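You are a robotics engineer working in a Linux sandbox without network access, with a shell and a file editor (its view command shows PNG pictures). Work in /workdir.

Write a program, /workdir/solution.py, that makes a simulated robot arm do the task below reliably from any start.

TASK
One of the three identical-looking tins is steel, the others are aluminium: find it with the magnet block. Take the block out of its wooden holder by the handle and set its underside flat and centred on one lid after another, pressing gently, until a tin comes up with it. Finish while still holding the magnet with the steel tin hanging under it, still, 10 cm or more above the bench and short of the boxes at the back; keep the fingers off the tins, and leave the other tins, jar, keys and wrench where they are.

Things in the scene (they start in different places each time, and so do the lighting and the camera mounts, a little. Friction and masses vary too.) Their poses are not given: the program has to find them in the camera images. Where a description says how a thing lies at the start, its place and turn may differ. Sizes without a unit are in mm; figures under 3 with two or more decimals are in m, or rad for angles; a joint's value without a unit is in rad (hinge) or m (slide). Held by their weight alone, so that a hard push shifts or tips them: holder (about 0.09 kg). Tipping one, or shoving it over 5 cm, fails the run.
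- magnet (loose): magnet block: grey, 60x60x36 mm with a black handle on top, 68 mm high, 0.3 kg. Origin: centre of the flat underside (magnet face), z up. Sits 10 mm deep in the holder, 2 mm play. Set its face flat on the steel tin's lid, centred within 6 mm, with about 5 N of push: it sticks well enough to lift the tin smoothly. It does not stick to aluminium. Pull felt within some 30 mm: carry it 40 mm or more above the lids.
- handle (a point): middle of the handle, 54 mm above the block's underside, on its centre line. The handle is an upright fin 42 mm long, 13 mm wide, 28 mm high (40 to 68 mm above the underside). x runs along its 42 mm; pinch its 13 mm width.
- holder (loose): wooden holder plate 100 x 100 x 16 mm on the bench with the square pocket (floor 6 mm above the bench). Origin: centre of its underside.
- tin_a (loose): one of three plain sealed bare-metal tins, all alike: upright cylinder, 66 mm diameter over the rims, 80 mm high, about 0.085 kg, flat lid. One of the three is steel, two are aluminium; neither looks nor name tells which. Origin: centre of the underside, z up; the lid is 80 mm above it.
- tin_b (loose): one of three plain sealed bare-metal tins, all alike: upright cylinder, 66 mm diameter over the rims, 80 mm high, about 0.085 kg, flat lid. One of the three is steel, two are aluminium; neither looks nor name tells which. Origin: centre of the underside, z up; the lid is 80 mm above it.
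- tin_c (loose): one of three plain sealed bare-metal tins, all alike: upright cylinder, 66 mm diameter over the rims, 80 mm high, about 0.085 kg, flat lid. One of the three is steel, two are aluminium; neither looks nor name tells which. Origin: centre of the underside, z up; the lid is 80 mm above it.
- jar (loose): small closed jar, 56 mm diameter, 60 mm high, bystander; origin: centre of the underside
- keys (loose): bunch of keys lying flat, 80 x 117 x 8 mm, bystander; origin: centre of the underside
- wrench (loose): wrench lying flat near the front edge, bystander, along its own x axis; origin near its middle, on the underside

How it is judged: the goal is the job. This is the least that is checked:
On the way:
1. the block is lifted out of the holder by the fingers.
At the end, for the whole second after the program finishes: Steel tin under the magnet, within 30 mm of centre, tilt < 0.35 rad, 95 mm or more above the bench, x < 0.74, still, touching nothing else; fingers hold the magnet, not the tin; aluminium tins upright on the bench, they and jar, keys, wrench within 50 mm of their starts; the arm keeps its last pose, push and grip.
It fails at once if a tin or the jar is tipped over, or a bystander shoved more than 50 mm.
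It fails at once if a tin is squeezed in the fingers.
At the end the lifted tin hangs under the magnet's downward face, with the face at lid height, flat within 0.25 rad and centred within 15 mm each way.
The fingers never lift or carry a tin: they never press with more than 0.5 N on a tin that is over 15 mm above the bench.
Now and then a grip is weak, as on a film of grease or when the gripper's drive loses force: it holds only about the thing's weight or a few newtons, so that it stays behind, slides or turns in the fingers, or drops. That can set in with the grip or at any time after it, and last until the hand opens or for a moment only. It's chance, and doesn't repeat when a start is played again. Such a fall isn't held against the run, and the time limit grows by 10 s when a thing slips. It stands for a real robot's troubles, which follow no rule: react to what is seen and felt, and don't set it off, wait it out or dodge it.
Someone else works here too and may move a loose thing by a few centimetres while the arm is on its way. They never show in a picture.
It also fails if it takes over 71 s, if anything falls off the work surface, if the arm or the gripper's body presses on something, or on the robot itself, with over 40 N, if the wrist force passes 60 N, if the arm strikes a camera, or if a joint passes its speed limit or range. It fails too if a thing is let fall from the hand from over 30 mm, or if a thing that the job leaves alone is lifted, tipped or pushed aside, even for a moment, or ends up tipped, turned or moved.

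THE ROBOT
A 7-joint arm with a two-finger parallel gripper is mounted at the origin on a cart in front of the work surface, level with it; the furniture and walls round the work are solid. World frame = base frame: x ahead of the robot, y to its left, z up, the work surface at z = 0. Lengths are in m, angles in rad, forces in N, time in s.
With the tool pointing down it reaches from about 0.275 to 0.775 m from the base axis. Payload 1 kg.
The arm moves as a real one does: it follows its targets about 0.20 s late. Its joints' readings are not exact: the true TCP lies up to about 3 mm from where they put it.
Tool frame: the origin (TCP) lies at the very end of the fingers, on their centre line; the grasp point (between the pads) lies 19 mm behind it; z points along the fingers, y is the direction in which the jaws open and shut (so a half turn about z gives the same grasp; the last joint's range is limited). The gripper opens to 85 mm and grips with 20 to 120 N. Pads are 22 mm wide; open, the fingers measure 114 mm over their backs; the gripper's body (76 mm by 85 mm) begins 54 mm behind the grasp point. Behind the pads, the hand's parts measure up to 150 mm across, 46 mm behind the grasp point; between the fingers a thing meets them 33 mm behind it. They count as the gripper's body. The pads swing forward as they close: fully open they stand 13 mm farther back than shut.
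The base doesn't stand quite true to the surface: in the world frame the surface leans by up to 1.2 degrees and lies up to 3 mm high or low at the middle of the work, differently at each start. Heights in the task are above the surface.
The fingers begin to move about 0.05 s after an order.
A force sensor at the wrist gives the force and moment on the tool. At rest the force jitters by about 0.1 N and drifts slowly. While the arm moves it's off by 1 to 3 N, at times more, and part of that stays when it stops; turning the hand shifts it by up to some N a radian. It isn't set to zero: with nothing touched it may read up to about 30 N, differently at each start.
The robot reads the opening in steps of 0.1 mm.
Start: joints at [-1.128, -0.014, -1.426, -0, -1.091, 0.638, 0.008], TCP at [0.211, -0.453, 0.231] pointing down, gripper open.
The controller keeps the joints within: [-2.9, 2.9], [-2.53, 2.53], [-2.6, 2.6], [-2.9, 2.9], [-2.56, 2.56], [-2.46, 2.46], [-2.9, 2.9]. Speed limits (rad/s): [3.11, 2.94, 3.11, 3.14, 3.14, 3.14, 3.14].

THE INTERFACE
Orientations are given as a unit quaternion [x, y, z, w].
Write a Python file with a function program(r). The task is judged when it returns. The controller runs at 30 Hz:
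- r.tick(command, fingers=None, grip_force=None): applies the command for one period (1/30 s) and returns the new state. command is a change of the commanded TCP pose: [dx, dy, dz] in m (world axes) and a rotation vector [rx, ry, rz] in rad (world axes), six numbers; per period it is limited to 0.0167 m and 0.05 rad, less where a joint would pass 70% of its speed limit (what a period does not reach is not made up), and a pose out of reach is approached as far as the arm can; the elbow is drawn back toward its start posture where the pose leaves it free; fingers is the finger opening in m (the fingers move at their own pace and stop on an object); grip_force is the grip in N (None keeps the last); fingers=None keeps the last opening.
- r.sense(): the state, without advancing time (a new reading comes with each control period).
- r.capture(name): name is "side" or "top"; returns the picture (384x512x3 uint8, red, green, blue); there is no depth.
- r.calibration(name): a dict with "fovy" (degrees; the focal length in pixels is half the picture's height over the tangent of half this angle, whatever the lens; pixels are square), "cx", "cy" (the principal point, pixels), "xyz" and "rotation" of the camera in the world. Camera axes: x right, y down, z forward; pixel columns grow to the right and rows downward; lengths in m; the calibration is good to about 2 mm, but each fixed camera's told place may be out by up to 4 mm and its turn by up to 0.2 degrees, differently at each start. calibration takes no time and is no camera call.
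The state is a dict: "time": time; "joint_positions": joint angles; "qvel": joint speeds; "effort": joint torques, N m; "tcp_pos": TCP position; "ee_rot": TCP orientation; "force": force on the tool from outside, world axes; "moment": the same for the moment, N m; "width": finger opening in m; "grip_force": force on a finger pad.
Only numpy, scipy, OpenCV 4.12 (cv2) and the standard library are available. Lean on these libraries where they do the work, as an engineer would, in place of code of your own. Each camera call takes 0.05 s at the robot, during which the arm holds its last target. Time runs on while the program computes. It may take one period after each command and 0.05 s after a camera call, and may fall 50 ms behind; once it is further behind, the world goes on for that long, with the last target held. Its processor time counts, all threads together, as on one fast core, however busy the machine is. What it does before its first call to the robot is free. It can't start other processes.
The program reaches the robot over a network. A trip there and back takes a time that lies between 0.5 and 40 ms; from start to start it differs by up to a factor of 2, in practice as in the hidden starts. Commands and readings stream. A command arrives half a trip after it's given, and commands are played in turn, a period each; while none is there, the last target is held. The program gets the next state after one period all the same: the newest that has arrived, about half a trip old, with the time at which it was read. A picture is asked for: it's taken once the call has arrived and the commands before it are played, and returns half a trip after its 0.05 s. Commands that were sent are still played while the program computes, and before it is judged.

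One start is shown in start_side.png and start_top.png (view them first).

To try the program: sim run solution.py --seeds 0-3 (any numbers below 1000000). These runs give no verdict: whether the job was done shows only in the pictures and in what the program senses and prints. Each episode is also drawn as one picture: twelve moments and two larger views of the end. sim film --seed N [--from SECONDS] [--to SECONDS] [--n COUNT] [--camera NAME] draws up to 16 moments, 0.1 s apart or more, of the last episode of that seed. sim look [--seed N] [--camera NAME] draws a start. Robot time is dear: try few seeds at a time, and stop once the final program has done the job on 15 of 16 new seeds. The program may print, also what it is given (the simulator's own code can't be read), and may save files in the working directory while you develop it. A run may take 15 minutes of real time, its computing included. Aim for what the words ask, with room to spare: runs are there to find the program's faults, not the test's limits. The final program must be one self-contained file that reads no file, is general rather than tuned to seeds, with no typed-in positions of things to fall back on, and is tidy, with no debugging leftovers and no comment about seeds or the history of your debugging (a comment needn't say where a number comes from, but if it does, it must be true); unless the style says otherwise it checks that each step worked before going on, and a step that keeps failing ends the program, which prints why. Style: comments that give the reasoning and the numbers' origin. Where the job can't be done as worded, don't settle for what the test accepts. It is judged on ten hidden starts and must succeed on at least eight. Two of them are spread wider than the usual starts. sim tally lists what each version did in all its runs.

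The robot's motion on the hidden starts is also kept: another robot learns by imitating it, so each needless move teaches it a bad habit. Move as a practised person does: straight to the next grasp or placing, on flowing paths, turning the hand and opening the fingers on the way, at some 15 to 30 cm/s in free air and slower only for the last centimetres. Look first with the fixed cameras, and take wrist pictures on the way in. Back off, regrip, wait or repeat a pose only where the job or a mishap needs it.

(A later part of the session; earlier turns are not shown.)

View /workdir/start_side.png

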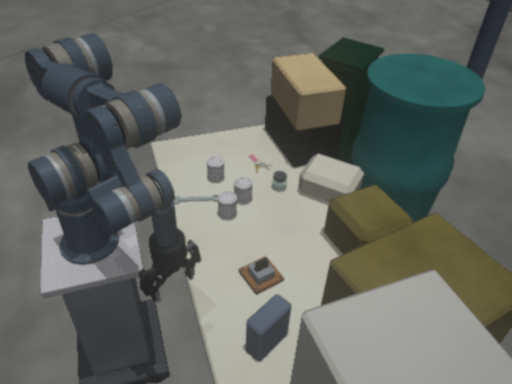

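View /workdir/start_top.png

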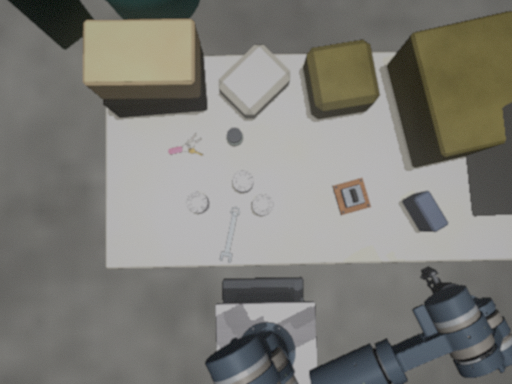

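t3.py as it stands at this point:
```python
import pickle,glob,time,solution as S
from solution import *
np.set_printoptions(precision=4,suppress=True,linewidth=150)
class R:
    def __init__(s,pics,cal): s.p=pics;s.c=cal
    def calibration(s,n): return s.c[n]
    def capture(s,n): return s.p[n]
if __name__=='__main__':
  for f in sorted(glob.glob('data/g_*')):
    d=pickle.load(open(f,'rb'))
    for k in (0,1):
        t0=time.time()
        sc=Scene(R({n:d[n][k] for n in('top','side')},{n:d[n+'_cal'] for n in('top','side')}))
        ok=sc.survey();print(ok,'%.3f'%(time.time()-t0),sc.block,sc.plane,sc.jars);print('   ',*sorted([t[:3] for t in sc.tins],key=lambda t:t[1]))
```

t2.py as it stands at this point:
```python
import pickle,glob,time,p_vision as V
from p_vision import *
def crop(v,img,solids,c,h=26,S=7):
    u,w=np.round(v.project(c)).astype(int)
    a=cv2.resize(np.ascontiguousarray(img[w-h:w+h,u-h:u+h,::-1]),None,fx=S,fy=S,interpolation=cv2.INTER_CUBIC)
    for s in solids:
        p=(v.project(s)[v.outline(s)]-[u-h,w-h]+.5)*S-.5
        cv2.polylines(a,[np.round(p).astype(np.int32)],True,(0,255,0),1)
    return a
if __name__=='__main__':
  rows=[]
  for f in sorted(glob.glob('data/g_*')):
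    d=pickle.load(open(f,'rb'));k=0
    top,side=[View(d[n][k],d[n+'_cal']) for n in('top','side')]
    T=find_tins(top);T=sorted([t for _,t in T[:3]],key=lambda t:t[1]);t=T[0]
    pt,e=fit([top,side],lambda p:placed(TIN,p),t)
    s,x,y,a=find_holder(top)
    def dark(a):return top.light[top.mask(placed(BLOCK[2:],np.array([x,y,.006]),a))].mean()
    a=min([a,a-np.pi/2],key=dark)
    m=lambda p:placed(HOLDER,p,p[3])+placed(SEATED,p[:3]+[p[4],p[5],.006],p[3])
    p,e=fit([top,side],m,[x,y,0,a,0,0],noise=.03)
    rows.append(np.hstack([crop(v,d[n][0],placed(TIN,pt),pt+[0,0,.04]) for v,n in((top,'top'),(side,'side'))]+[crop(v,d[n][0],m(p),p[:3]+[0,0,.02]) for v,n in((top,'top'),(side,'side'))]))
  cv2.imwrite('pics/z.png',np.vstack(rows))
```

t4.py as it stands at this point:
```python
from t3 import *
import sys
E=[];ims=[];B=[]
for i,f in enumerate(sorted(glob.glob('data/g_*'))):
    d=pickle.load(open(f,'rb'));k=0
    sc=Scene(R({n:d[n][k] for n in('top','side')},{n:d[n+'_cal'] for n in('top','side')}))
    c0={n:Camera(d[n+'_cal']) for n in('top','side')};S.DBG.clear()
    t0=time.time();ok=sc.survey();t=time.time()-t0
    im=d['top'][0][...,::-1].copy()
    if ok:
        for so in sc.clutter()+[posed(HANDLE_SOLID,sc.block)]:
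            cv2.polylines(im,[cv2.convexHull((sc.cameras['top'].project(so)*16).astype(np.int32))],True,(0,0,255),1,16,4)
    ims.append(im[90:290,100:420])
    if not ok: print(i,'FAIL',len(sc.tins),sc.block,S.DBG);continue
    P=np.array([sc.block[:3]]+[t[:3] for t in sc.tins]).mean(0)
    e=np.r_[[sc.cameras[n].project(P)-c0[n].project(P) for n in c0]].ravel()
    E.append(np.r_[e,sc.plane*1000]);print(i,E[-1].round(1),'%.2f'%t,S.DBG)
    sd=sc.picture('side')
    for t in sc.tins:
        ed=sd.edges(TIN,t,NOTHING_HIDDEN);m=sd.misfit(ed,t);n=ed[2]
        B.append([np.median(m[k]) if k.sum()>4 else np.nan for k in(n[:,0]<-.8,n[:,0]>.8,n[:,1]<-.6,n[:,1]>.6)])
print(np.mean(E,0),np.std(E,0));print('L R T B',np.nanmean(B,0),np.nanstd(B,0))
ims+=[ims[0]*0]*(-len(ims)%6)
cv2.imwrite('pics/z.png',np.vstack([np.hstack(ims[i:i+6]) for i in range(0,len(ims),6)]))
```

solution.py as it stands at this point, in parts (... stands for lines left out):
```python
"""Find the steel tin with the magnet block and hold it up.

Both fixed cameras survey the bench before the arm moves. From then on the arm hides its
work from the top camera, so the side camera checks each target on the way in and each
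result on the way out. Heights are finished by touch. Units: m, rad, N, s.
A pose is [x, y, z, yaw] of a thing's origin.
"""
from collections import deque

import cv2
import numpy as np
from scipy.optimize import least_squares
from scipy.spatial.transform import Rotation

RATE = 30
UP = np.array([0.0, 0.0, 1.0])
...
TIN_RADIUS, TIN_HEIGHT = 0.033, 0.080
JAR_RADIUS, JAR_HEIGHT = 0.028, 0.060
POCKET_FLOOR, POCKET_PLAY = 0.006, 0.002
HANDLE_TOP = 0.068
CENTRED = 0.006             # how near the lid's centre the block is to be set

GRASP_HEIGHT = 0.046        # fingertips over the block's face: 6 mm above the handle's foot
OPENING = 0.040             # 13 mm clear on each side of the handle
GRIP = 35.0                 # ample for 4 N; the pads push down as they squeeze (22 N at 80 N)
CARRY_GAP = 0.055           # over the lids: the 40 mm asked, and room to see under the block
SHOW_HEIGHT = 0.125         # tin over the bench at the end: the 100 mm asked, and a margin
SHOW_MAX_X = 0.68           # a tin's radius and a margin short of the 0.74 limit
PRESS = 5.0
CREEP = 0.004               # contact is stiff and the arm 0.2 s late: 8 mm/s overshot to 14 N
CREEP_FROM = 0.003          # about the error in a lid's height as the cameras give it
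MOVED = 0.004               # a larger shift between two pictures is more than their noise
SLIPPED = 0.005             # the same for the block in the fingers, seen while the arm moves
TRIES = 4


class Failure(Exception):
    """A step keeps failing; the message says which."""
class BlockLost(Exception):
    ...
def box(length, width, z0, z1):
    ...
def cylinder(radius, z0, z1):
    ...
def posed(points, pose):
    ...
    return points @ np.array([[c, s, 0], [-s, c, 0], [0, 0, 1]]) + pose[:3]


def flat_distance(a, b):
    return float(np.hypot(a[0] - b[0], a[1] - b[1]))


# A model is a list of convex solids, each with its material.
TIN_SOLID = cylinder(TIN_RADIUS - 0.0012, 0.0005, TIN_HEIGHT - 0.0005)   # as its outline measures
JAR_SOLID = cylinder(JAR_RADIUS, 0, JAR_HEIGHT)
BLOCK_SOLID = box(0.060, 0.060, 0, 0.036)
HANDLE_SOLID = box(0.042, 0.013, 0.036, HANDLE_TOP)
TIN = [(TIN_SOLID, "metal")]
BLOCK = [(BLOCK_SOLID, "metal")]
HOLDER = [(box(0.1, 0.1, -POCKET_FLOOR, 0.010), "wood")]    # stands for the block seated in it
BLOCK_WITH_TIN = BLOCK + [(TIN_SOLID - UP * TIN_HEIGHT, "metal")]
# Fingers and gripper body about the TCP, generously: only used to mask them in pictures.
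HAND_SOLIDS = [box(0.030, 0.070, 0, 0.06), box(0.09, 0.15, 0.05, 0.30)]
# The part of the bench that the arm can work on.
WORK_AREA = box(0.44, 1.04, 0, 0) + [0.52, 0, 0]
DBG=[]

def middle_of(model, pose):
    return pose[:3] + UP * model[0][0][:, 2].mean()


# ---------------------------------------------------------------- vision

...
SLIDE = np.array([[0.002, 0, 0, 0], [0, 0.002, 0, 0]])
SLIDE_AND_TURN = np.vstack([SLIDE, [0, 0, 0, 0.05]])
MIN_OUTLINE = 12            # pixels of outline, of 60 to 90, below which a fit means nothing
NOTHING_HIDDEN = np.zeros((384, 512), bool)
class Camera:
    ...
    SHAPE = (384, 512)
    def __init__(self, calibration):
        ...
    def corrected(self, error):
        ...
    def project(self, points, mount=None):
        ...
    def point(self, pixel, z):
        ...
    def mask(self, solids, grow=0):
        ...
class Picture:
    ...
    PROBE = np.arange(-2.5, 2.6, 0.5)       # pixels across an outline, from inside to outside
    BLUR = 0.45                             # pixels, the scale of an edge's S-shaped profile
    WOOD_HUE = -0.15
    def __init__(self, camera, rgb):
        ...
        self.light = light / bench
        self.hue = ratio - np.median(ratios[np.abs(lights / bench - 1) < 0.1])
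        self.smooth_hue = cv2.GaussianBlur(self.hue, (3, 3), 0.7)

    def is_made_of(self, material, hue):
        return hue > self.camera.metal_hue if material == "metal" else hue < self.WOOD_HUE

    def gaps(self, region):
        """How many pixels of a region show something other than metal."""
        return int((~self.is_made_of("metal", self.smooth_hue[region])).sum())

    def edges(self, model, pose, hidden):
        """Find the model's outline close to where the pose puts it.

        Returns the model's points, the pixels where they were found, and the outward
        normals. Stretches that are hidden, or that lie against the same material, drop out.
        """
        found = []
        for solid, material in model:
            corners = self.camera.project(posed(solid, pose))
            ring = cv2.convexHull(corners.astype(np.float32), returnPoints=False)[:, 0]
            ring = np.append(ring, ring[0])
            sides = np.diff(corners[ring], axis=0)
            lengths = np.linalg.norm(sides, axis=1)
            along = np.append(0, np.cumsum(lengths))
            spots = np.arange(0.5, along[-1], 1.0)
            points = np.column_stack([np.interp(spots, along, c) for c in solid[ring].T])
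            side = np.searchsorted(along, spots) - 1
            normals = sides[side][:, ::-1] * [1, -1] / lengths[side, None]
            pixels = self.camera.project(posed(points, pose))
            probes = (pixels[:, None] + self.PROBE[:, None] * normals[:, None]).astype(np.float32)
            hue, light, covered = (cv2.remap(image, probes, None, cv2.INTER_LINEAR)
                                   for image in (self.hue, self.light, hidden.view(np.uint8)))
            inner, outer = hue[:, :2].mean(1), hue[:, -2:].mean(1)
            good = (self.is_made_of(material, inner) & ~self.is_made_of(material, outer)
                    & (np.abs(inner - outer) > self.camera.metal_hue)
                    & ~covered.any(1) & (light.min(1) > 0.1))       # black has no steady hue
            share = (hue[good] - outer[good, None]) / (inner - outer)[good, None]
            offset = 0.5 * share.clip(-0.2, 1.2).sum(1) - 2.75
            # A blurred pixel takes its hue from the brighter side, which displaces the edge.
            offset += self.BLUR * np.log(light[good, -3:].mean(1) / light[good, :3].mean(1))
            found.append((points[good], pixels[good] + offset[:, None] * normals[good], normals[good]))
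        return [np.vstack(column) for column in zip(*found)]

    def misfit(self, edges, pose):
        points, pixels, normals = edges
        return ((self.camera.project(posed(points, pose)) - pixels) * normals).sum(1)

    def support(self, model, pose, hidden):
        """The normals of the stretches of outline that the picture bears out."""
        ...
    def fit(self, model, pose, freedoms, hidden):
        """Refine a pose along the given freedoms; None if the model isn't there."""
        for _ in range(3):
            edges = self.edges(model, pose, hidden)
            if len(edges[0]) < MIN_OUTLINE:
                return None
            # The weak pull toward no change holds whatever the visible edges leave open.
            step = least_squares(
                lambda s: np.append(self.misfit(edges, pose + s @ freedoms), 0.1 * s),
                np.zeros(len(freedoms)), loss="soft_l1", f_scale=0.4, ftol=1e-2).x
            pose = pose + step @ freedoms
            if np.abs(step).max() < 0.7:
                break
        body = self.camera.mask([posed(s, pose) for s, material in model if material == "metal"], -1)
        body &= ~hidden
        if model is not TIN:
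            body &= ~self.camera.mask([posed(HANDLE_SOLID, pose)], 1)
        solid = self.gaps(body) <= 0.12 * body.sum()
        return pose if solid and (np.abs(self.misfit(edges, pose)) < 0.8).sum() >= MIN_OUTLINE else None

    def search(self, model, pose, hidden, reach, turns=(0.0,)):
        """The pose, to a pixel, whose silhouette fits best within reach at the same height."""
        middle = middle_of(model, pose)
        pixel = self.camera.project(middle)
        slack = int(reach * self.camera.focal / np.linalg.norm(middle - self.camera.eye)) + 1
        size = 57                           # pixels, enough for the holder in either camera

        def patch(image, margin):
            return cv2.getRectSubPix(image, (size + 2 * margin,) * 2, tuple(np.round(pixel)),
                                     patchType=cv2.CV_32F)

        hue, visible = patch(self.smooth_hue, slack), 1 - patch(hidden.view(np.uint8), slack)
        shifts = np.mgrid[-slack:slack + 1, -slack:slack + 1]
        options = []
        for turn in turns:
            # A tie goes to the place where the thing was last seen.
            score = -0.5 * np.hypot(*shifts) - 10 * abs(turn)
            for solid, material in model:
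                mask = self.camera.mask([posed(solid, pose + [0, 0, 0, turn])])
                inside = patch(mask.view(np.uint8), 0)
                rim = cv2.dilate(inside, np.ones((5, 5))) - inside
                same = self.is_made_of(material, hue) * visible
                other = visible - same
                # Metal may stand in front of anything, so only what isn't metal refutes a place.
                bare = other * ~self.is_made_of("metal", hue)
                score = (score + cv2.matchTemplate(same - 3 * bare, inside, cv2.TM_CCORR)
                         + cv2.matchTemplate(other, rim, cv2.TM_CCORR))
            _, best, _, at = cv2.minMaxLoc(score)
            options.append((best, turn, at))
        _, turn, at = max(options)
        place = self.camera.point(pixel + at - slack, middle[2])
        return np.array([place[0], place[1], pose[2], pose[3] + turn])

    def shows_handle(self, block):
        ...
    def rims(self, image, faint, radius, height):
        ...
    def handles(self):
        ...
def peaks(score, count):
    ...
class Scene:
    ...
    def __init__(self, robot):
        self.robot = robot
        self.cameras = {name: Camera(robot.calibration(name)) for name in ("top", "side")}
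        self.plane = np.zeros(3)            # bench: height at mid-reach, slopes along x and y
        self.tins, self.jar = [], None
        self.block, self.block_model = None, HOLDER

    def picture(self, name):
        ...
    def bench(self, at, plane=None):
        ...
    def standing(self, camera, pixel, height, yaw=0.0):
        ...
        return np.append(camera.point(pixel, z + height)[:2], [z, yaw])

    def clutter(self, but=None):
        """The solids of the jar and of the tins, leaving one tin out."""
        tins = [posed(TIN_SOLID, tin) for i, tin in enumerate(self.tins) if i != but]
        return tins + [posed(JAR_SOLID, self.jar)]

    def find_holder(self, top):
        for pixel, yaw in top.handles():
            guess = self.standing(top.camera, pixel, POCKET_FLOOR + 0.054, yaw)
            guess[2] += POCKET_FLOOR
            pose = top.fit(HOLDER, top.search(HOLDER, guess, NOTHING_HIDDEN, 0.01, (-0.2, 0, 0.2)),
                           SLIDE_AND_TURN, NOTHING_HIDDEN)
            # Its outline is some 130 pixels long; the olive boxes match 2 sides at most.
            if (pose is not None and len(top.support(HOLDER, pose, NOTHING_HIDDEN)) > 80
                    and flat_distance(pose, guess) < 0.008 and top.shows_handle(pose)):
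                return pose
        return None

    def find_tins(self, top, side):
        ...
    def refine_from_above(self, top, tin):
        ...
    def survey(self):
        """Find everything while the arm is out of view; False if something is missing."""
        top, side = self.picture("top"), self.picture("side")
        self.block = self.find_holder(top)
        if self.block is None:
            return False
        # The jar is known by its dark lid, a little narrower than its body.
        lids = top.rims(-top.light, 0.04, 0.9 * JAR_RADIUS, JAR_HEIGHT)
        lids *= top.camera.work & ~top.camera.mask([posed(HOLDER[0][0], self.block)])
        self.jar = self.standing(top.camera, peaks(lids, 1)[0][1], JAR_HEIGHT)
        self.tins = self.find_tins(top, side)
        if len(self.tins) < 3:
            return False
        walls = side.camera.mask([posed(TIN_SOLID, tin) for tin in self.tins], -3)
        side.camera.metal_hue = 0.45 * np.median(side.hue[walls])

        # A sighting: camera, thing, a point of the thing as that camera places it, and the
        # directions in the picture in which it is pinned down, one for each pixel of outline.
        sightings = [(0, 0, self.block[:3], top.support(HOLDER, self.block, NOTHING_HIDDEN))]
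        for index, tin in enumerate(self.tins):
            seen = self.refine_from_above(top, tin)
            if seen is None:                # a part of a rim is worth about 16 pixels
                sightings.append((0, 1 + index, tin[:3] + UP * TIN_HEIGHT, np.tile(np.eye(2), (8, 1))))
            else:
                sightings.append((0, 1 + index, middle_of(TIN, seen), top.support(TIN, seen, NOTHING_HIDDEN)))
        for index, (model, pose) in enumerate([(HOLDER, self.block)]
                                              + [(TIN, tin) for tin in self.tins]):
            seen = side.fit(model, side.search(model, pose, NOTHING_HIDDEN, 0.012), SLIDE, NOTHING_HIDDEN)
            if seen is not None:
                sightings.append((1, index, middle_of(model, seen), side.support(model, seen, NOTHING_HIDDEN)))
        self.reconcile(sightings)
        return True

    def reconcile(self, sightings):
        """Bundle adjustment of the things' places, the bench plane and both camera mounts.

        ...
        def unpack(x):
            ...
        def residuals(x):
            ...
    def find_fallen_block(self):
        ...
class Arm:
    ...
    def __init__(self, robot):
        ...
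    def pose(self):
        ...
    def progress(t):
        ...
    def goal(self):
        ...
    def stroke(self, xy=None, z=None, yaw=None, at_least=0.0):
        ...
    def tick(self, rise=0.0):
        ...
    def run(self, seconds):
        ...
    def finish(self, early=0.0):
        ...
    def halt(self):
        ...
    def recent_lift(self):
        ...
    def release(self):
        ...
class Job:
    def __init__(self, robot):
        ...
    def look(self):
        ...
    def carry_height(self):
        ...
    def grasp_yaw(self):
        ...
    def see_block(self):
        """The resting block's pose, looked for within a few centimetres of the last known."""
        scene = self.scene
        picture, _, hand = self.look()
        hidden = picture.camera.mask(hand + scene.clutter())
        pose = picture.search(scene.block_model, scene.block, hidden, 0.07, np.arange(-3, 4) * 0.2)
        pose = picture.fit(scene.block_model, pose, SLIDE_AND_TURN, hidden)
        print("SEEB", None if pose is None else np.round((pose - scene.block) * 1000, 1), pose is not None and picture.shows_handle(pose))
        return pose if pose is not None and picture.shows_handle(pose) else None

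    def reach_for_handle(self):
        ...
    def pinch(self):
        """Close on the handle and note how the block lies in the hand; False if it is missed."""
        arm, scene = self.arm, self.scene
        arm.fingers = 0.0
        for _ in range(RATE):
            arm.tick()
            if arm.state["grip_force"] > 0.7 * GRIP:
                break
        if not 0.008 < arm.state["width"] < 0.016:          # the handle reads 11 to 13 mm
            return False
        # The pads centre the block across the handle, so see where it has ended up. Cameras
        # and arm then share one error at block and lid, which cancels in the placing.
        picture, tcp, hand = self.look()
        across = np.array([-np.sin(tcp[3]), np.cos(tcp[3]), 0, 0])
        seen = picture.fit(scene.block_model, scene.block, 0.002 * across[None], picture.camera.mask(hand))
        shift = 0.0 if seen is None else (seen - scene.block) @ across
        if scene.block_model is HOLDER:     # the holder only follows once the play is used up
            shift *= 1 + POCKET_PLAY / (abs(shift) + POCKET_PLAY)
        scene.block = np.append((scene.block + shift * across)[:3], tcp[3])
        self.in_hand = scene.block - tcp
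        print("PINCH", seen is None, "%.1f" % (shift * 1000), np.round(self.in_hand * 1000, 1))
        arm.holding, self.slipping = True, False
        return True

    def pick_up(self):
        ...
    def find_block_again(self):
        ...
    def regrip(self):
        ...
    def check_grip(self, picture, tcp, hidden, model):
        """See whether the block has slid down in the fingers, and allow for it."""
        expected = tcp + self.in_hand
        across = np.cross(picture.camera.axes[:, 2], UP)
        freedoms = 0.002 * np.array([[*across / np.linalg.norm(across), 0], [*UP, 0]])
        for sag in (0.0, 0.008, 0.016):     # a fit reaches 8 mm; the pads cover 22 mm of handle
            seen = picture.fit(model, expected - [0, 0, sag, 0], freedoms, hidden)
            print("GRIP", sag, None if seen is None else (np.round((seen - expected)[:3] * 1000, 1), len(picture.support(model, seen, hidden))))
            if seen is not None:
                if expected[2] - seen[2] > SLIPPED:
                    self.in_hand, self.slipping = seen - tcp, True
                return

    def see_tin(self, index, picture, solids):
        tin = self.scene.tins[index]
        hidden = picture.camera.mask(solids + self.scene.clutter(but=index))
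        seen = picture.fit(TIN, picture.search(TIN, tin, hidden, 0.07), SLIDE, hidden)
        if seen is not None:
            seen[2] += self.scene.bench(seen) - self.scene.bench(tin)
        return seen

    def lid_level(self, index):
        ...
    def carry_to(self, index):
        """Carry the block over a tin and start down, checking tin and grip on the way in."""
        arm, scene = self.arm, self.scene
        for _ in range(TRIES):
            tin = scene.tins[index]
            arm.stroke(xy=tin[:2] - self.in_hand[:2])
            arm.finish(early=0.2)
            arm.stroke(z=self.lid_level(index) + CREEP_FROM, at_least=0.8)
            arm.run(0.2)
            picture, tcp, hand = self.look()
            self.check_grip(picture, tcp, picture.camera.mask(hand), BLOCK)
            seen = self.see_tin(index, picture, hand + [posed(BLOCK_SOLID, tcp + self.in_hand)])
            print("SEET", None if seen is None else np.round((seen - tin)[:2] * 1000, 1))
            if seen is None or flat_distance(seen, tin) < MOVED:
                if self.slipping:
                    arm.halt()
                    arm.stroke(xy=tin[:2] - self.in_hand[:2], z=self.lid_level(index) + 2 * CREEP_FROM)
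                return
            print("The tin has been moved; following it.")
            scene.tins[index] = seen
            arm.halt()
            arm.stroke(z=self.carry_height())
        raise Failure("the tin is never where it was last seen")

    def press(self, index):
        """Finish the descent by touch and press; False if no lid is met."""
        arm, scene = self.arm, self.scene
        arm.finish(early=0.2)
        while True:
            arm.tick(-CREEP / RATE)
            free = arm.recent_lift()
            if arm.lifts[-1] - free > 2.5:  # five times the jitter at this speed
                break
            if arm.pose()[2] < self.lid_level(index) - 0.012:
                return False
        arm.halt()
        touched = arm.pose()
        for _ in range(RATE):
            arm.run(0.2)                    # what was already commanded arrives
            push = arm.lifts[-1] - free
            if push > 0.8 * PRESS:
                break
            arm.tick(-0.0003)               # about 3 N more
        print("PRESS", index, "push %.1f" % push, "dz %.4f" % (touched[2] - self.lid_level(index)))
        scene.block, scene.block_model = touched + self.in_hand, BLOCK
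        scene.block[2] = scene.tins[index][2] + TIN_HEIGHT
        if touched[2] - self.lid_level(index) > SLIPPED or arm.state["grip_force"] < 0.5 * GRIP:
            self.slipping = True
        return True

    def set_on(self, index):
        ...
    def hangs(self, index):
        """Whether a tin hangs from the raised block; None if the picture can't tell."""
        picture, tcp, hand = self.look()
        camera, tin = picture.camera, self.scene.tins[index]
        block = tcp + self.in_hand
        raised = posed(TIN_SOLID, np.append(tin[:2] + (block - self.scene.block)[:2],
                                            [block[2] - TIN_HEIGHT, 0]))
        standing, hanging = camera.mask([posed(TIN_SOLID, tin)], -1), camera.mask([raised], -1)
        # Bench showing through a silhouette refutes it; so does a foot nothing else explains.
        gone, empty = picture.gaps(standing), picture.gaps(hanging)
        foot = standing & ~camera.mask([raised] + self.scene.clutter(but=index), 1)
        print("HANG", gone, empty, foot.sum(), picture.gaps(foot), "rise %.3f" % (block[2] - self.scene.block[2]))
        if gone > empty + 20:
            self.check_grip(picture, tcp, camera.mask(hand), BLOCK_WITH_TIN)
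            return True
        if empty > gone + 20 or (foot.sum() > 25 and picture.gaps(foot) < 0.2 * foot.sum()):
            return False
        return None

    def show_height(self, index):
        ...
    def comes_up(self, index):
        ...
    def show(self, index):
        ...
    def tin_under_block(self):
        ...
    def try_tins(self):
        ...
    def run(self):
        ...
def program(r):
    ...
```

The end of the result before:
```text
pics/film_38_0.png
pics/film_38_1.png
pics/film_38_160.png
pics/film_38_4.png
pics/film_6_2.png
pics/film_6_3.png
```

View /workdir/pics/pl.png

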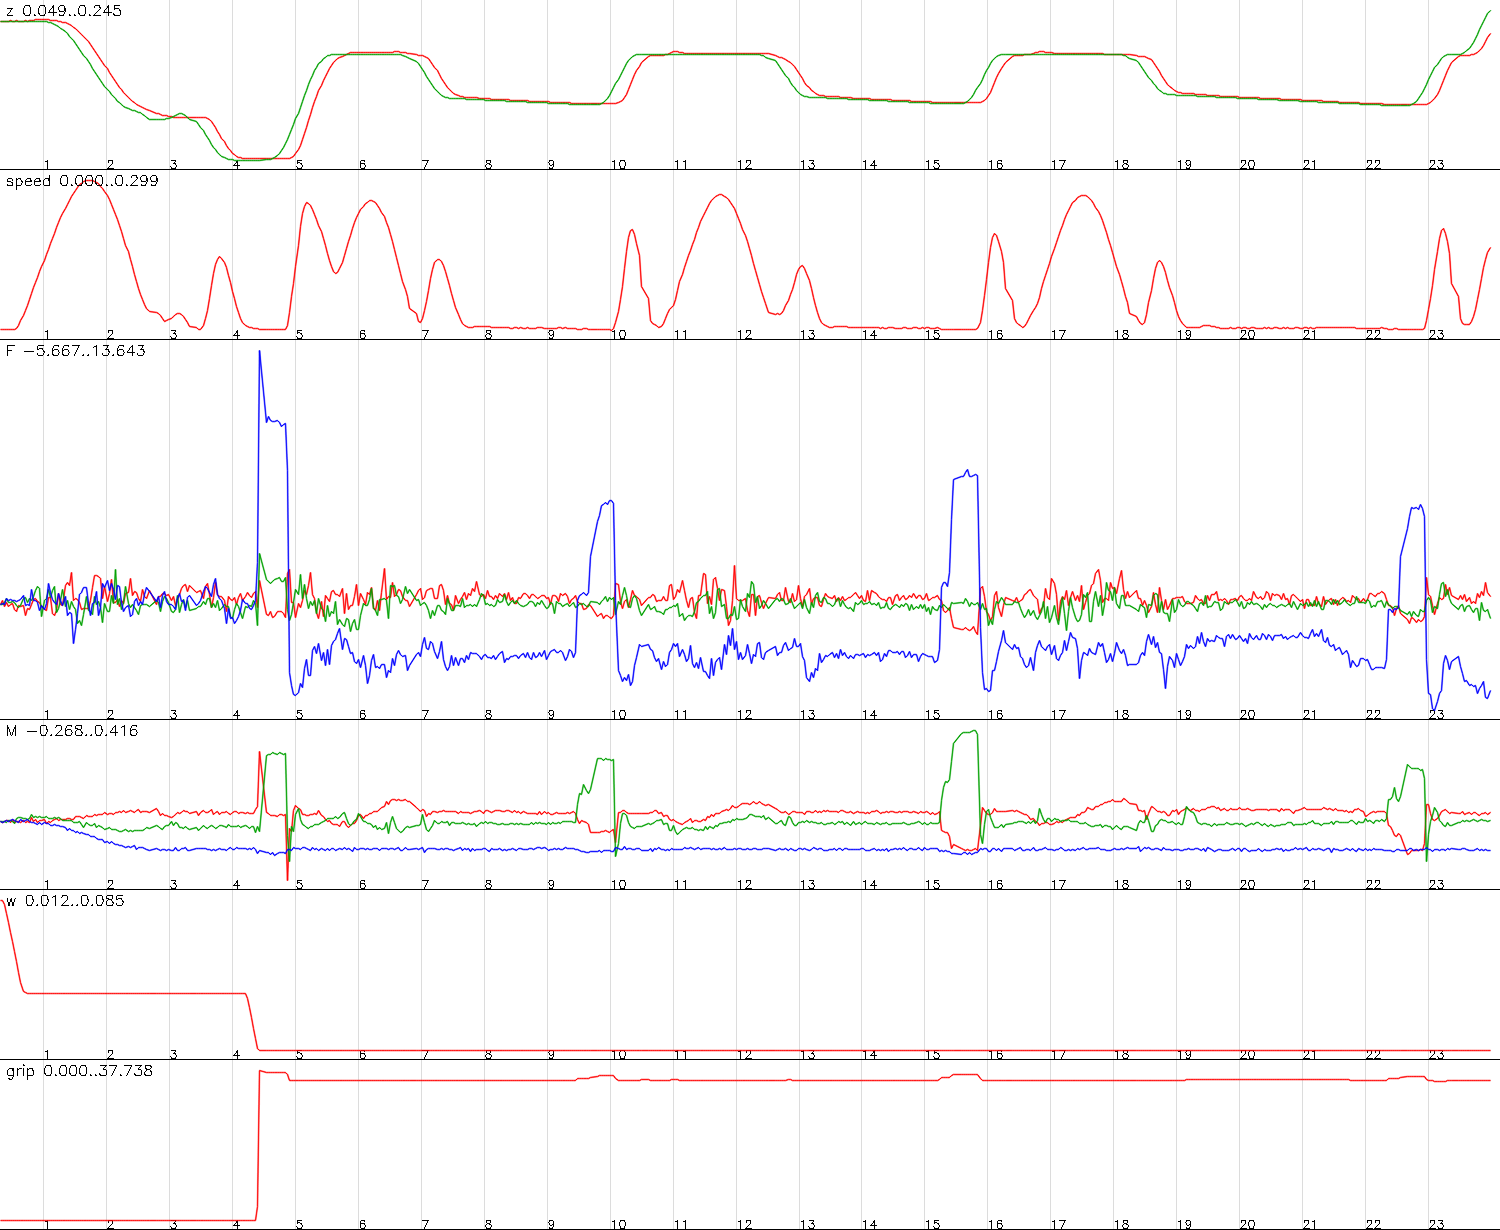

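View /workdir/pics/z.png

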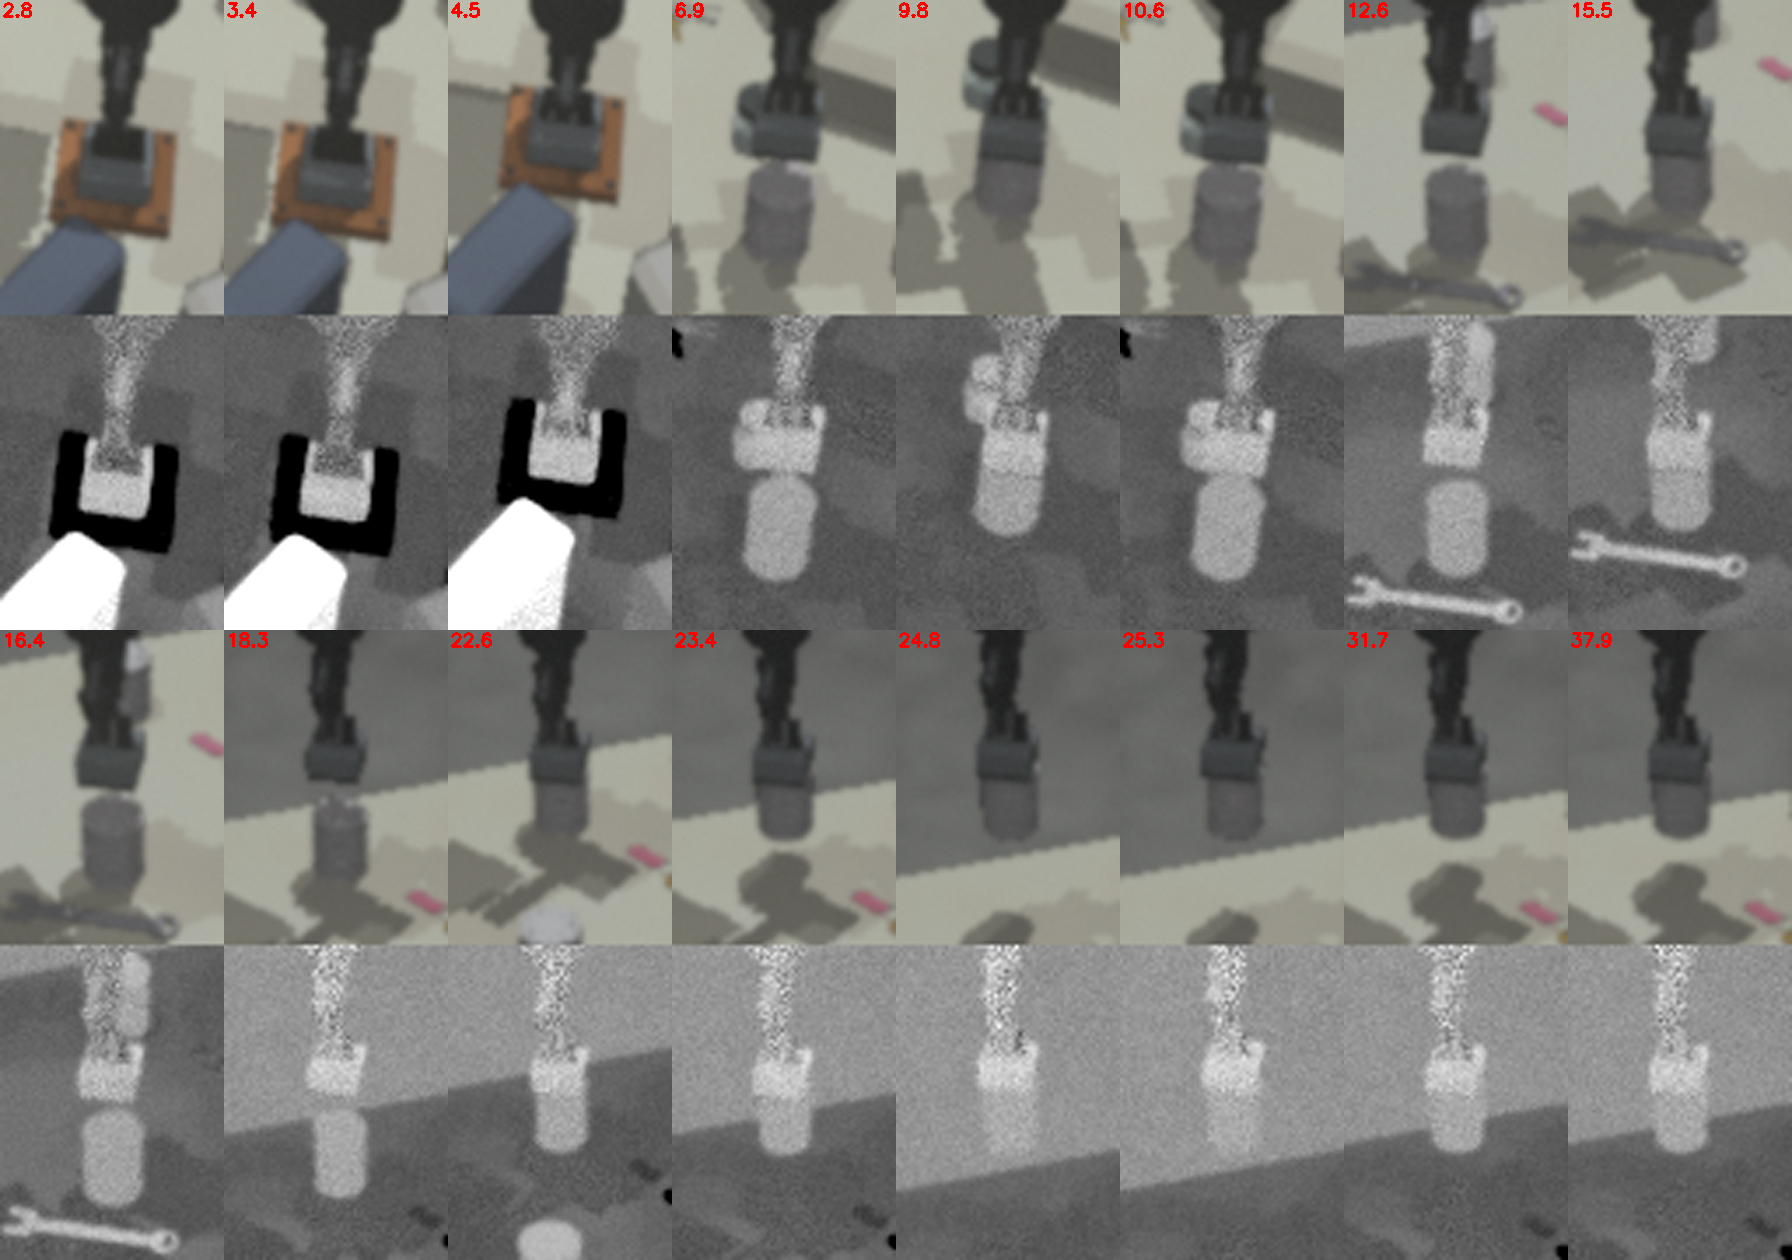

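```bash
cd /workdir; cat > t10.py <<'E'
from t3 import *
import sys
d=pickle.load(open('data/r_1799219017605.pkl','rb'))
sc=Scene(R({n:im for n,im,_,_ in d['pics'][:2]},d['cal']))
old=sc.reconcile
def rc(s):
    for x in s: print(x[:3],len(x[3]))
    old(s)
sc.reconcile=rc
sc.survey();print(S.DBG,sc.block,sc.tins,sc.plane)
sd=sc.picture('side');g=sd.search(HOLDER,sc.block,NOTHING_HIDDEN,.012);print(g,sd.fit(HOLDER,g,SLIDE,NOTHING_HIDDEN))
from t2 import crop
class W:
    def __init__(s,c): s.project=c.project
    def outline(s,so): return cv2.convexHull(s.project(so).astype('f4'),returnPoints=False)[:,0]
cv2.imwrite('pics/z.png',np.hstack([crop(W(sc.cameras[n]),im,[posed(HOLDER[0][0],sc.block),posed(BLOCK_SOLID,sc.block)],sc.block[:3],30) for n,im,_,_ in d['pics'][:4]]))
for f in ('data/r_1799219017605.pkl','data/r_1799218909125.pkl'):
    d=pickle.load(open(f,'rb'));L=d['log'];C=np.cumsum([l[0][:3] for l in L],0)+L[0][2]['tcp_pos'];F=np.array([l[2]['force'][2] for l in L])
    k=40
    while k<len(L)-20:
        if F[k]-np.median(F[k-8:k-2])>2.5 and C[k,2]>.1 and L[k][0][2]<0:
            print('c',np.round((C[k-6:k+14,2]-C[k,2])*1000,1));print('z',np.round([(l[2]['tcp_pos'][2]-C[k,2])*1000 for l in L[k-6:k+14]],1));print('F',np.round(F[k-6:k+14]-np.median(F[k-8:k-2]),1));k+=40
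        k+=1
E
python3 t10.py
```

View /workdir/pics/z.png

```text
(0, 0, array([ 0.5531, -0.3468,  0.006 ])) 124
(0, 1, array([ 0.6371, -0.1238,  0.08  ])) 16
(0, 2, array([0.4825, 0.1116, 0.08  ])) 16
(0, 3, array([0.5785, 0.374 , 0.08  ])) 16
(1, 0, array([ 0.5543, -0.3532,  0.008 ])) 59
(1, 1, array([ 0.6423, -0.1244,  0.04  ])) 81
(1, 2, array([0.4856, 0.1124, 0.04  ])) 79
(1, 3, array([0.5805, 0.3769, 0.04  ])) 56
[(0.55, 81, 5), (0.55, 56, 3), (0.41, 79, 3), (0.28, 17, 25), (0.27, None), (0.23, 12, 14), (0.2, 16, 28), (0.14, None), ('cost', 7.7, 2.1, 8)] [ 0.5548 -0.3501  0.0029  2.637 ] [array([ 0.6403, -0.1254, -0.0004,  0.    ]), array([0.4839, 0.11  , 0.0011, 0.    ]), array([0.5781, 0.3711, 0.0042, 0.    ])] [0.     0.0054 0.0098]
[ 0.5463 -0.3622  0.0029  2.637 ] [ 0.5475 -0.3629  0.0029  2.637 ]
c [ 0.8  0.7  0.5  0.4  0.3  0.1  0.   0.   0.   0.   0.   0.   0.   0.1  0.4  1.3  2.9  5.3  8.4 12.3]
z [2.3 2.1 2.  1.9 1.7 1.6 1.5 1.5 1.5 1.5 1.5 1.5 1.5 1.4 1.4 1.4 1.4 1.4 1.4 1.4]
F [-0.5 -0.2  0.1  0.  -0.3 -0.   2.7  3.   3.1  3.2  3.1  3.2  5.1  7.   7.3  7.9  7.9  8.   7.9  8.2]
c [ 0.8  0.7  0.5  0.4  0.3  0.1  0.   0.   0.   0.   0.   0.   0.   0.1  0.4  1.3  2.9  5.2  8.3 12.1]
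z [2.2 2.1 2.  1.9 1.7 1.6 1.5 1.5 1.5 1.5 1.5 1.5 1.5 1.5 1.5 1.5 1.5 1.5 1.5 1.5]
F [-0.  -0.   0.  -0.4 -0.2  0.4  3.7  3.9  4.   3.8  4.5  7.3  9.5  9.6  9.6  9.8 10.   9.7  9.7  9.7]
c [ 0.8  0.7  0.5  0.4  0.3  0.1  0.   0.   0.   0.   0.   0.   0.   0.1  0.4  1.4  3.   5.4  8.6 12.5]
z [2.2 2.1 2.  1.8 1.7 1.6 1.5 1.5 1.5 1.5 1.5 1.5 1.5 1.5 1.5 1.5 1.5 1.5 1.5 1.5]
F [ 0.   0.   0.  -0.  -0.1  0.4  3.1  3.1  3.   3.2  3.1  3.2  6.   7.5  8.1  8.6  8.5  8.6  8.5  8.7]
c [ 0.8  0.7  0.5  0.4  0.3  0.1  0.   0.   0.   0.   0.   0.   0.   0.1  0.4  1.3  2.9  5.2  8.3 12. ]
z [3.  2.7 2.5 2.3 2.  1.8 1.7 1.7 1.7 1.7 1.7 1.6 1.6 1.6 1.6 1.6 1.6 1.6 1.6 1.6]
F [ 0.  -0.1 -0.1  0.2 -0.2 -0.1  3.1  4.4  4.5  4.2  4.8  8.8 10.5 10.8 10.7 10.8 10.8 10.7 10.7 10.5]
c [ 0.8  0.7  0.5  0.4  0.3  0.1  0.   0.   0.   0.   0.   0.   0.   0.1  0.5  1.5  3.2  5.7  8.9 12.9]
z [3.1 2.9 2.7 2.5 2.3 2.2 2.1 2.1 2.1 2.1 2.1 2.1 2.  2.1 2.1 2.1 2.  2.1 2.  2.1]
F [-0.4  0.   0.  -0.  -0.   0.   4.9  5.7  5.9  6.2  6.1  9.7 12.1 11.9 11.8 12.  11.9 12.1 11.9 12.1]
```

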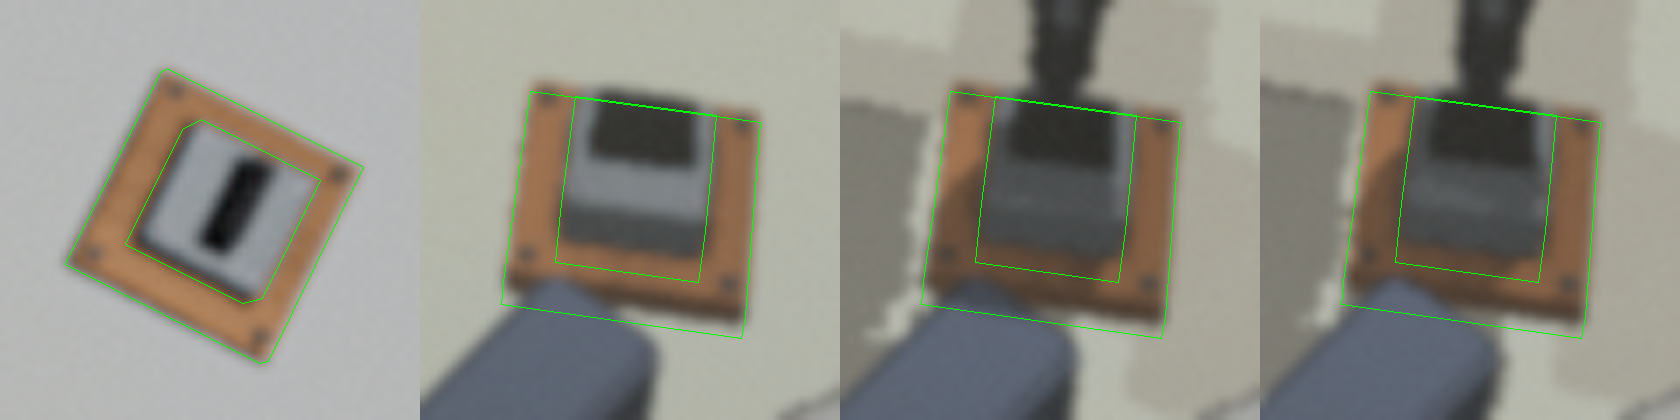

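```bash
cd /workdir; python3 - <<'E'
s=open('solution.py').read()
def rep(a,b,n=1):
    global s
    assert s.count(a)>=1,a
    s=s.replace(a,b)
a=s.index("# A model is a list");b=s.index("# Fingers and gripper body")
s=s[:a]+'''TIN_SOLID = cylinder(TIN_RADIUS - 0.0012, 0.0005, TIN_HEIGHT - 0.0005)   # as its outline measures
JAR_SOLID = cylinder(JAR_RADIUS, 0, JAR_HEIGHT)
BLOCK_SOLID = box(0.060, 0.060, 0, 0.036)
HANDLE_SOLID = box(0.042, 0.013, 0.036, HANDLE_TOP)

# What the cameras look for: a convex solid, its material, and the solids that cover part of it.
Model = namedtuple("Model", "solid material covers")
TIN = Model(TIN_SOLID, "metal", [])
HANGING_TIN = Model(TIN_SOLID - UP * TIN_HEIGHT, "metal", [BLOCK_SOLID])
BLOCK = Model(BLOCK_SOLID, "metal", [HANDLE_SOLID])
# The holder's outline is much the clearer, so it stands for the block seated in it.
HOLDER = Model(box(0.1, 0.1, -POCKET_FLOOR, 0.010), "wood", [BLOCK_SOLID, HANDLE_SOLID])

'''+s[b:]
rep('import deque','import deque, namedtuple')
rep('model[0][0]','model.solid');rep('HOLDER[0][0]','HOLDER.solid')
a=s.index("        found = []\n        for solid, material in model:");b=s.index("    def misfit(")
s=s[:a]+'''        corners = self.camera.project(posed(model.solid, pose))
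        ring = cv2.convexHull(corners.astype(np.float32), returnPoints=False)[:, 0]
        ring = np.append(ring, ring[0])
        sides = np.diff(corners[ring], axis=0)
        lengths = np.linalg.norm(sides, axis=1)
        along = np.append(0, np.cumsum(lengths))
        spots = np.arange(0.5, along[-1], 1.0)
        points = np.column_stack([np.interp(spots, along, c) for c in model.solid[ring].T])
        side = np.searchsorted(along, spots) - 1
        normals = sides[side][:, ::-1] * [1, -1] / lengths[side, None]
        pixels = self.camera.project(posed(points, pose))

        probes = (pixels[:, None] + self.PROBE[:, None] * normals[:, None]).astype(np.float32)
        hue, light, covered = (cv2.remap(image, probes, None, cv2.INTER_LINEAR)
                               for image in (self.hue, self.light, hidden.view(np.uint8)))
        inner, outer = hue[:, :2].mean(1), hue[:, -2:].mean(1)
        good = (self.is_made_of(model.material, inner) & ~self.is_made_of(model.material, outer)
                & (np.abs(inner - outer) > self.camera.metal_hue)
                & ~covered.any(1) & (light.min(1) > 0.1))           # black has no steady hue
        share = (hue[good] - outer[good, None]) / (inner - outer)[good, None]
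        offset = 0.5 * share.clip(-0.2, 1.2).sum(1) - 2.75
        # A blurred pixel takes its hue from the brighter side, which displaces the edge.
        offset += self.BLUR * np.log(light[good, -3:].mean(1) / light[good, :3].mean(1))
        return points[good], pixels[good] + offset[:, None] * normals[good], normals[good]

    def body(self, model, pose, grow=0):
        """The pixels that should show the model's own material."""
        return (self.camera.mask([posed(model.solid, pose)], grow)
                & ~self.camera.mask([posed(cover, pose) for cover in model.covers], -grow))

'''+s[b:]
a=s.index("        body = self.camera.mask([posed(s, pose) for s, material");b=s.index("    def search(")
s=s[:a]+'''        if (np.abs(self.misfit(edges, pose)) < 0.8).sum() < MIN_OUTLINE:
            return None
        body = self.body(model, pose, -1) & ~hidden
        return pose if self.gaps(body, model.material) <= 0.12 * body.sum() else None

'''+s[b:]
rep('''    def gaps(self, region):
        """How many pixels of a region show something other than metal."""
        return int((~self.is_made_of("metal", self.smooth_hue[region])).sum())
''','''    def is_bare(self, material, hue):
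        """Neither the material nor metal, which is what all that may stand in front looks like."""
        return ~self.is_made_of(material, hue) & ~self.is_made_of("metal", hue)

    def gaps(self, region, material="metal"):
        """How many pixels of a region refute that a thing of this material fills it."""
        return int(self.is_bare(material, self.smooth_hue[region]).sum())
''')
a=s.index("        shifts = np.mgrid[-slack");b=s.index("            _, best, _, at = cv2.minMaxLoc(score)")
s=s[:a]+'''        same = self.is_made_of(model.material, hue) * visible
        bare = self.is_bare(model.material, hue) * visible
        shifts = np.mgrid[-slack:slack + 1, -slack:slack + 1]
        options = []
        for turn in turns:
            turned = pose + [0, 0, 0, turn]
            inside = patch(self.body(model, turned).view(np.uint8), 0)
            whole = patch(self.camera.mask([posed(s, turned) for s in [model.solid] + model.covers])
                          .view(np.uint8), 0)
            rim = cv2.dilate(whole, np.ones((5, 5))) - whole
            # A tie goes to the place where the thing was last seen.
            score = (cv2.matchTemplate(same - 3 * bare, inside, cv2.TM_CCORR)
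                     + cv2.matchTemplate(bare, rim, cv2.TM_CCORR)
                     - 0.5 * np.hypot(*shifts) - 10 * abs(turn))
'''+s[b:]
# backdrop
rep('''        self.reconcile(sightings)
''','''        self.reconcile(sightings)
        # Floor, boxes and wrench pass for metal too: outlines against them are not to be trusted.
        things = self.clutter() + [posed(solid, self.block) for solid in HOLDER.covers]
        metal = side.is_made_of("metal", cv2.blur(side.hue, (5, 5)))
        self.backdrop = metal & ~side.camera.mask(things, 4)
''')
rep('''        self.tins, self.jar = [], None
''','''        self.tins, self.jar = [], None
        self.backdrop = NOTHING_HIDDEN
''')
rep('''    def find_holder(self''','''    def hidden(self, solids):
        """The part of a side picture that says nothing: these solids and the backdrop."""
        return self.cameras["side"].mask(solids) | self.backdrop

    def find_holder(self''')
rep('hidden = picture.camera.mask(hand + scene.clutter())','hidden = scene.hidden(hand + scene.clutter())')
rep('0.002 * across[None], picture.camera.mask(hand))','0.002 * across[None], scene.hidden(hand))')
rep('hidden = picture.camera.mask(solids + self.scene.clutter(but=index))','hidden = self.scene.hidden(solids + self.scene.clutter(but=index))')
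rep('self.check_grip(picture, tcp, picture.camera.mask(hand), BLOCK)','self.check_grip(picture, tcp, scene.hidden(hand + scene.clutter()), BLOCK)')
rep('self.check_grip(picture, tcp, camera.mask(hand), BLOCK_WITH_TIN)','self.check_grip(picture, tcp, self.scene.hidden(self.scene.clutter(but=index)), HANGING_TIN)')
rep('''            if seen is not None:
                if expected[2]''','''            # Only the lower edge tells the height.
            if seen is not None and (picture.support(model, seen, hidden)[:, 1] > 0.5).sum() >= 7:
                if expected[2]''')
rep('len(picture.support(model, seen, hidden))))','int((picture.support(model, seen, hidden)[:, 1] > 0.5).sum())))')
rep('''GRIP = 35.0                 # ample for 4 N; the pads push down as they squeeze (22 N at 80 N)''',
'''GRIP = 24.0                 # ample for 4 N, and the pads push down as they squeeze (22 N at 80 N)''')
rep('''        touched = arm.pose()
''','''        touched = arm.pose()
        arm.tick(0.0004)                    # takes back half of what the arm has yet to follow
''')
rep('''        self.in_hand = scene.block - tcp
''','''        self.in_hand = scene.block - tcp - [0, 0, PAD_GIVE, 0]
''')
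rep('''MOVED = 0.004 ''','''PAD_GIVE = 0.0015           # measured: lids are met this much early, once the pads have sprung
MOVED = 0.005 ''')
open('solution.py','w').write(s)
E
python3 t4.py | cut -c1-60 | tail -34;python3 t4.py | grep -o "'cost.*" | tr '\n' ' '; python3 t10.py | head -10
```

```text
0 [-1.   1.1  1.   0.7 -0.6 -5.3 -5.5] 0.60 [(0.75, 84, 11),
1 [ 0.3 -0.6 -1.1 -0.2  0.2  2.1  4.5] 0.53 [(1.16, 59, 8), 
2 [ -0.    0.    0.5   0.6  -0.2   1.7 -11.4] 0.54 [(0.86, 6
3 [ 0.6 -0.2 -0.8 -0.6  0.4 -0.2 10. ] 0.55 [(0.95, 75, 4), 
4 [ 1.1  0.5  0.4 -1.3  0.9 -8.2 -1.6] 0.55 [(0.3, 80, 10), 
5 [ 0.1  1.2  0.1 -0.5  0.  -8.9 -7.2] 0.51 [(0.55, 81, 5), 
6 [-0.3  0.1 -0.6 -0.7  0.2 -2.8 16. ] 0.34 [(0.92, 85, 2), 
7 [ 0.5 -0.8 -0.7 -0.2  0.1 10.4  4. ] 0.41 [(0.75, 73, 6), 
8 [ 0.4 -0.2 -0.7 -0.7  0.4 -7.9  6.3] 0.39 [(1.1, 86, 5), (
9 [  0.4  -1.3  -1.8  -0.    0.   -0.9 -14.7] 0.43 [(0.84, 7
10 [ -0.2   0.7   0.3   0.7  -0.5 -12.9 -12.4] 0.39 [(0.92, 
11 [ 0.3  1.3  0.5 -0.5  0.4  1.9 -7.3] 0.44 [(1.21, 66, 10)
12 [  0.3  -0.3  -1.    0.2   0.1  -1.4 -12.4] 0.50 [(0.82, 
13 [ -0.3   0.    0.1   0.8  -0.5   5.5 -12.6] 0.47 [(0.96, 
14 [ 0.4 -0.8 -0.7 -0.   0.1 -2.3 -3.7] 0.49 [(1.15, 78, 5),
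15 [-0.7 -0.  -0.2  0.5 -0.5 -2.  11.7] 0.36 [(0.42, 69, 5),
16 [-0.7  0.3 -0.   0.7 -0.5 -1.7  6.9] 0.42 [(1.0, 67, 6), 
17 [  0.8   0.6   0.2  -0.4   0.4  -4.8 -17.5] 0.38 [(0.81, 
18 [ 0.2 -0.2 -0.7 -0.3  0.2  7.5  4.8] 0.36 [(0.88, 75, 8),
19 [-0.5 -0.1 -0.1  0.7 -0.4  2.8  6.6] 0.40 [(0.97, 88, 7),
20 [  0.9  -0.4  -1.   -1.    0.6 -18.2 -14. ] 0.42 [(0.52, 
21 [ 0.8  0.2 -0.3 -1.2  0.5 -9.8  6.4] 0.36 [(0.65, 83, 5),
22 [-0.6  0.1  0.   0.6 -0.5 -2.1  7. ] 0.34 [(0.8, 82, 7), 
23 [  0.8   0.9   1.2  -1.    0.5   9.8 -17.8] 0.39 [(0.52, 
24 [ 0.4  1.7  1.7 -0.9  0.5 17.4  3.9] 0.39 [(0.31, 69, 13)
25 [  1.2   0.   -0.2  -0.9   0.8  14.7 -12. ] 0.40 [(0.92, 
26 [  0.3   0.4   0.4  -0.4   0.2 -16.8  -0.9] 0.55 [(0.66, 
27 [ 0.7  0.2 -0.2 -0.7  0.6  9.5 -5.8] 0.55 [(0.83, 78, 5),
28 [-0.2  0.9  0.7 -0.5  0.2  2.5 10.3] 0.58 [(1.1, 85, 7), 
29 [ 0.5 -0.5 -0.7 -0.7  0.4  0.3  0.8] 0.48 [(1.09, 42, 11)
30 [-0.8 -0.3 -0.4  0.9 -0.6  8.8  6.9] 0.40 [(0.84, 68, 7),
31 [ 0.  -0.9 -1.1  0.2 -0.2  9.9 -1.6] 0.40 [(0.75, 78, 7),
[ 0.1758  0.1106 -0.1676 -0.1885  0.1073 -0.0449 -1.6349] [0
L R T B [0.1132 0.1474 0.1101 0.0741] [0.1035 0.1098 0.1689 
'cost', 4.6, 4.3, 8)] 'cost', 0.8, 2.7, 8)] 'cost', 2.1, 2.3, 8)] 'cost', 6.2, 3.2, 8)] 'cost', 2.3, 4.6, 8)] 'cost', 12.1, 5.4, 8)] 'cost', 3.8, 5.5, 8)] 'cost', 1.7, 2.3, 8)] 'cost', 1.3, 2.5, 8)] 'cost', 14.0, 8.7, 8)] 'cost', 13.0, 4.0, 8)] 'cost', 1.6, 4.4, 8)] 'cost', 1.5, 5.0, 8)] 'cost', 3.7, 2.3, 8)] 'cost', 0.3, 1.4, 8)] 'cost', 2.2, 2.2, 8)] 'cost', 1.8, 2.3, 8)] 'cost', 2.5, 3.7, 8)] 'cost', 1.4, 2.5, 8)] 'cost', 0.7, 1.2, 8)] 'cost', 6.7, 7.0, 8)] 'cost', 6.2, 3.4, 8)] 'cost', 1.0, 1.4, 8)] 'cost', 5.6, 8.0, 8)] 'cost', 2.3, 8.8, 8)] 'cost', 1.7, 5.3, 8)] 'cost', 1.2, 2.9, 8)] 'cost', 2.0, 2.5, 8)] 'cost', 0.8, 2.5, 8)] 'cost', 1.0, 1.7, 8)] 'cost', 3.8, 3.5, 8)] 'cost', 4.8, 3.4, 8)] (0, 0, array([ 0.5531, -0.3468,  0.006 ])) 124
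(0, 1, array([ 0.6371, -0.1238,  0.08  ])) 16
(0, 2, array([0.4825, 0.1116, 0.08  ])) 16
(0, 3, array([0.5785, 0.374 , 0.08  ])) 16
(1, 0, array([ 0.5607, -0.3422,  0.008 ])) 81
(1, 1, array([ 0.6423, -0.1244,  0.04  ])) 81
(1, 2, array([0.4856, 0.1124, 0.04  ])) 79
(1, 3, array([0.5805, 0.3769, 0.04  ])) 56
[(0.55, 81, 5), (0.55, 56, 3), (0.41, 79, 3), (0.28, 17, 25), (0.27, None), (0.23, 12, 14), (0.2, 16, 28), (0.14, None), ('cost', 10.9, 5.3, 8)] [ 0.5577 -0.346   0.0082  2.637 ] [array([ 0.6412, -0.1254, -0.0003,  0.    ]), array([ 0.4852,  0.1113, -0.0006,  0.    ]), array([ 0.5809,  0.3763, -0.0035,  0.    ])] [ 0.     -0.0093 -0.0076]
[ 0.5592 -0.3426  0.0082  2.637 ] [ 0.5588 -0.3439  0.0082  2.637 ]
Traceback (most recent call last):
  File "/workdir/t10.py", line 16, in <module>
    cv2.imwrite('pics/z.png',np.hstack([crop(W(sc.cameras[n]),im,[posed(HOLDER[0][0],sc.block),posed(BLOCK_SOLID,sc.block)],sc.block[:3],30) for n,im,_,_ in d['pics'][:4]]))
                                        ~~~~^^^^^^^^^^^^^^^^^^^^^^^^^^^^^^^^^^^^^^^^^^^^^^^^^^^^^^^^^^^^^^^^^^^^^^^^^^^^^^^^^^^^^^^^^^^^^^^^
  File "/workdir/t2.py", line 7, in crop
    p=(v.project(s)[v.outline(s)]-[u-h,w-h]+.5)*S-.5
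                    ~~~~~~~~~^^^
  File "/workdir/t10.py", line 15, in outline
    def outline(s,so): return cv2.convexHull(s.project(so).astype('f4'),returnPoints=False)[:,0]
                              ~~~~~~~~~~~~~~^^^^^^^^^^^^^^^^^^^^^^^^^^^^^^^^^^^^^^^^^^^^^^^
cv2.error: OpenCV(4.12.0) /io/opencv/modules/imgproc/src/convhull.cpp:143: error: (-215:Assertion failed) total >= 0 && (depth == CV_32F || depth == CV_32S) in function 'convexHull'
```

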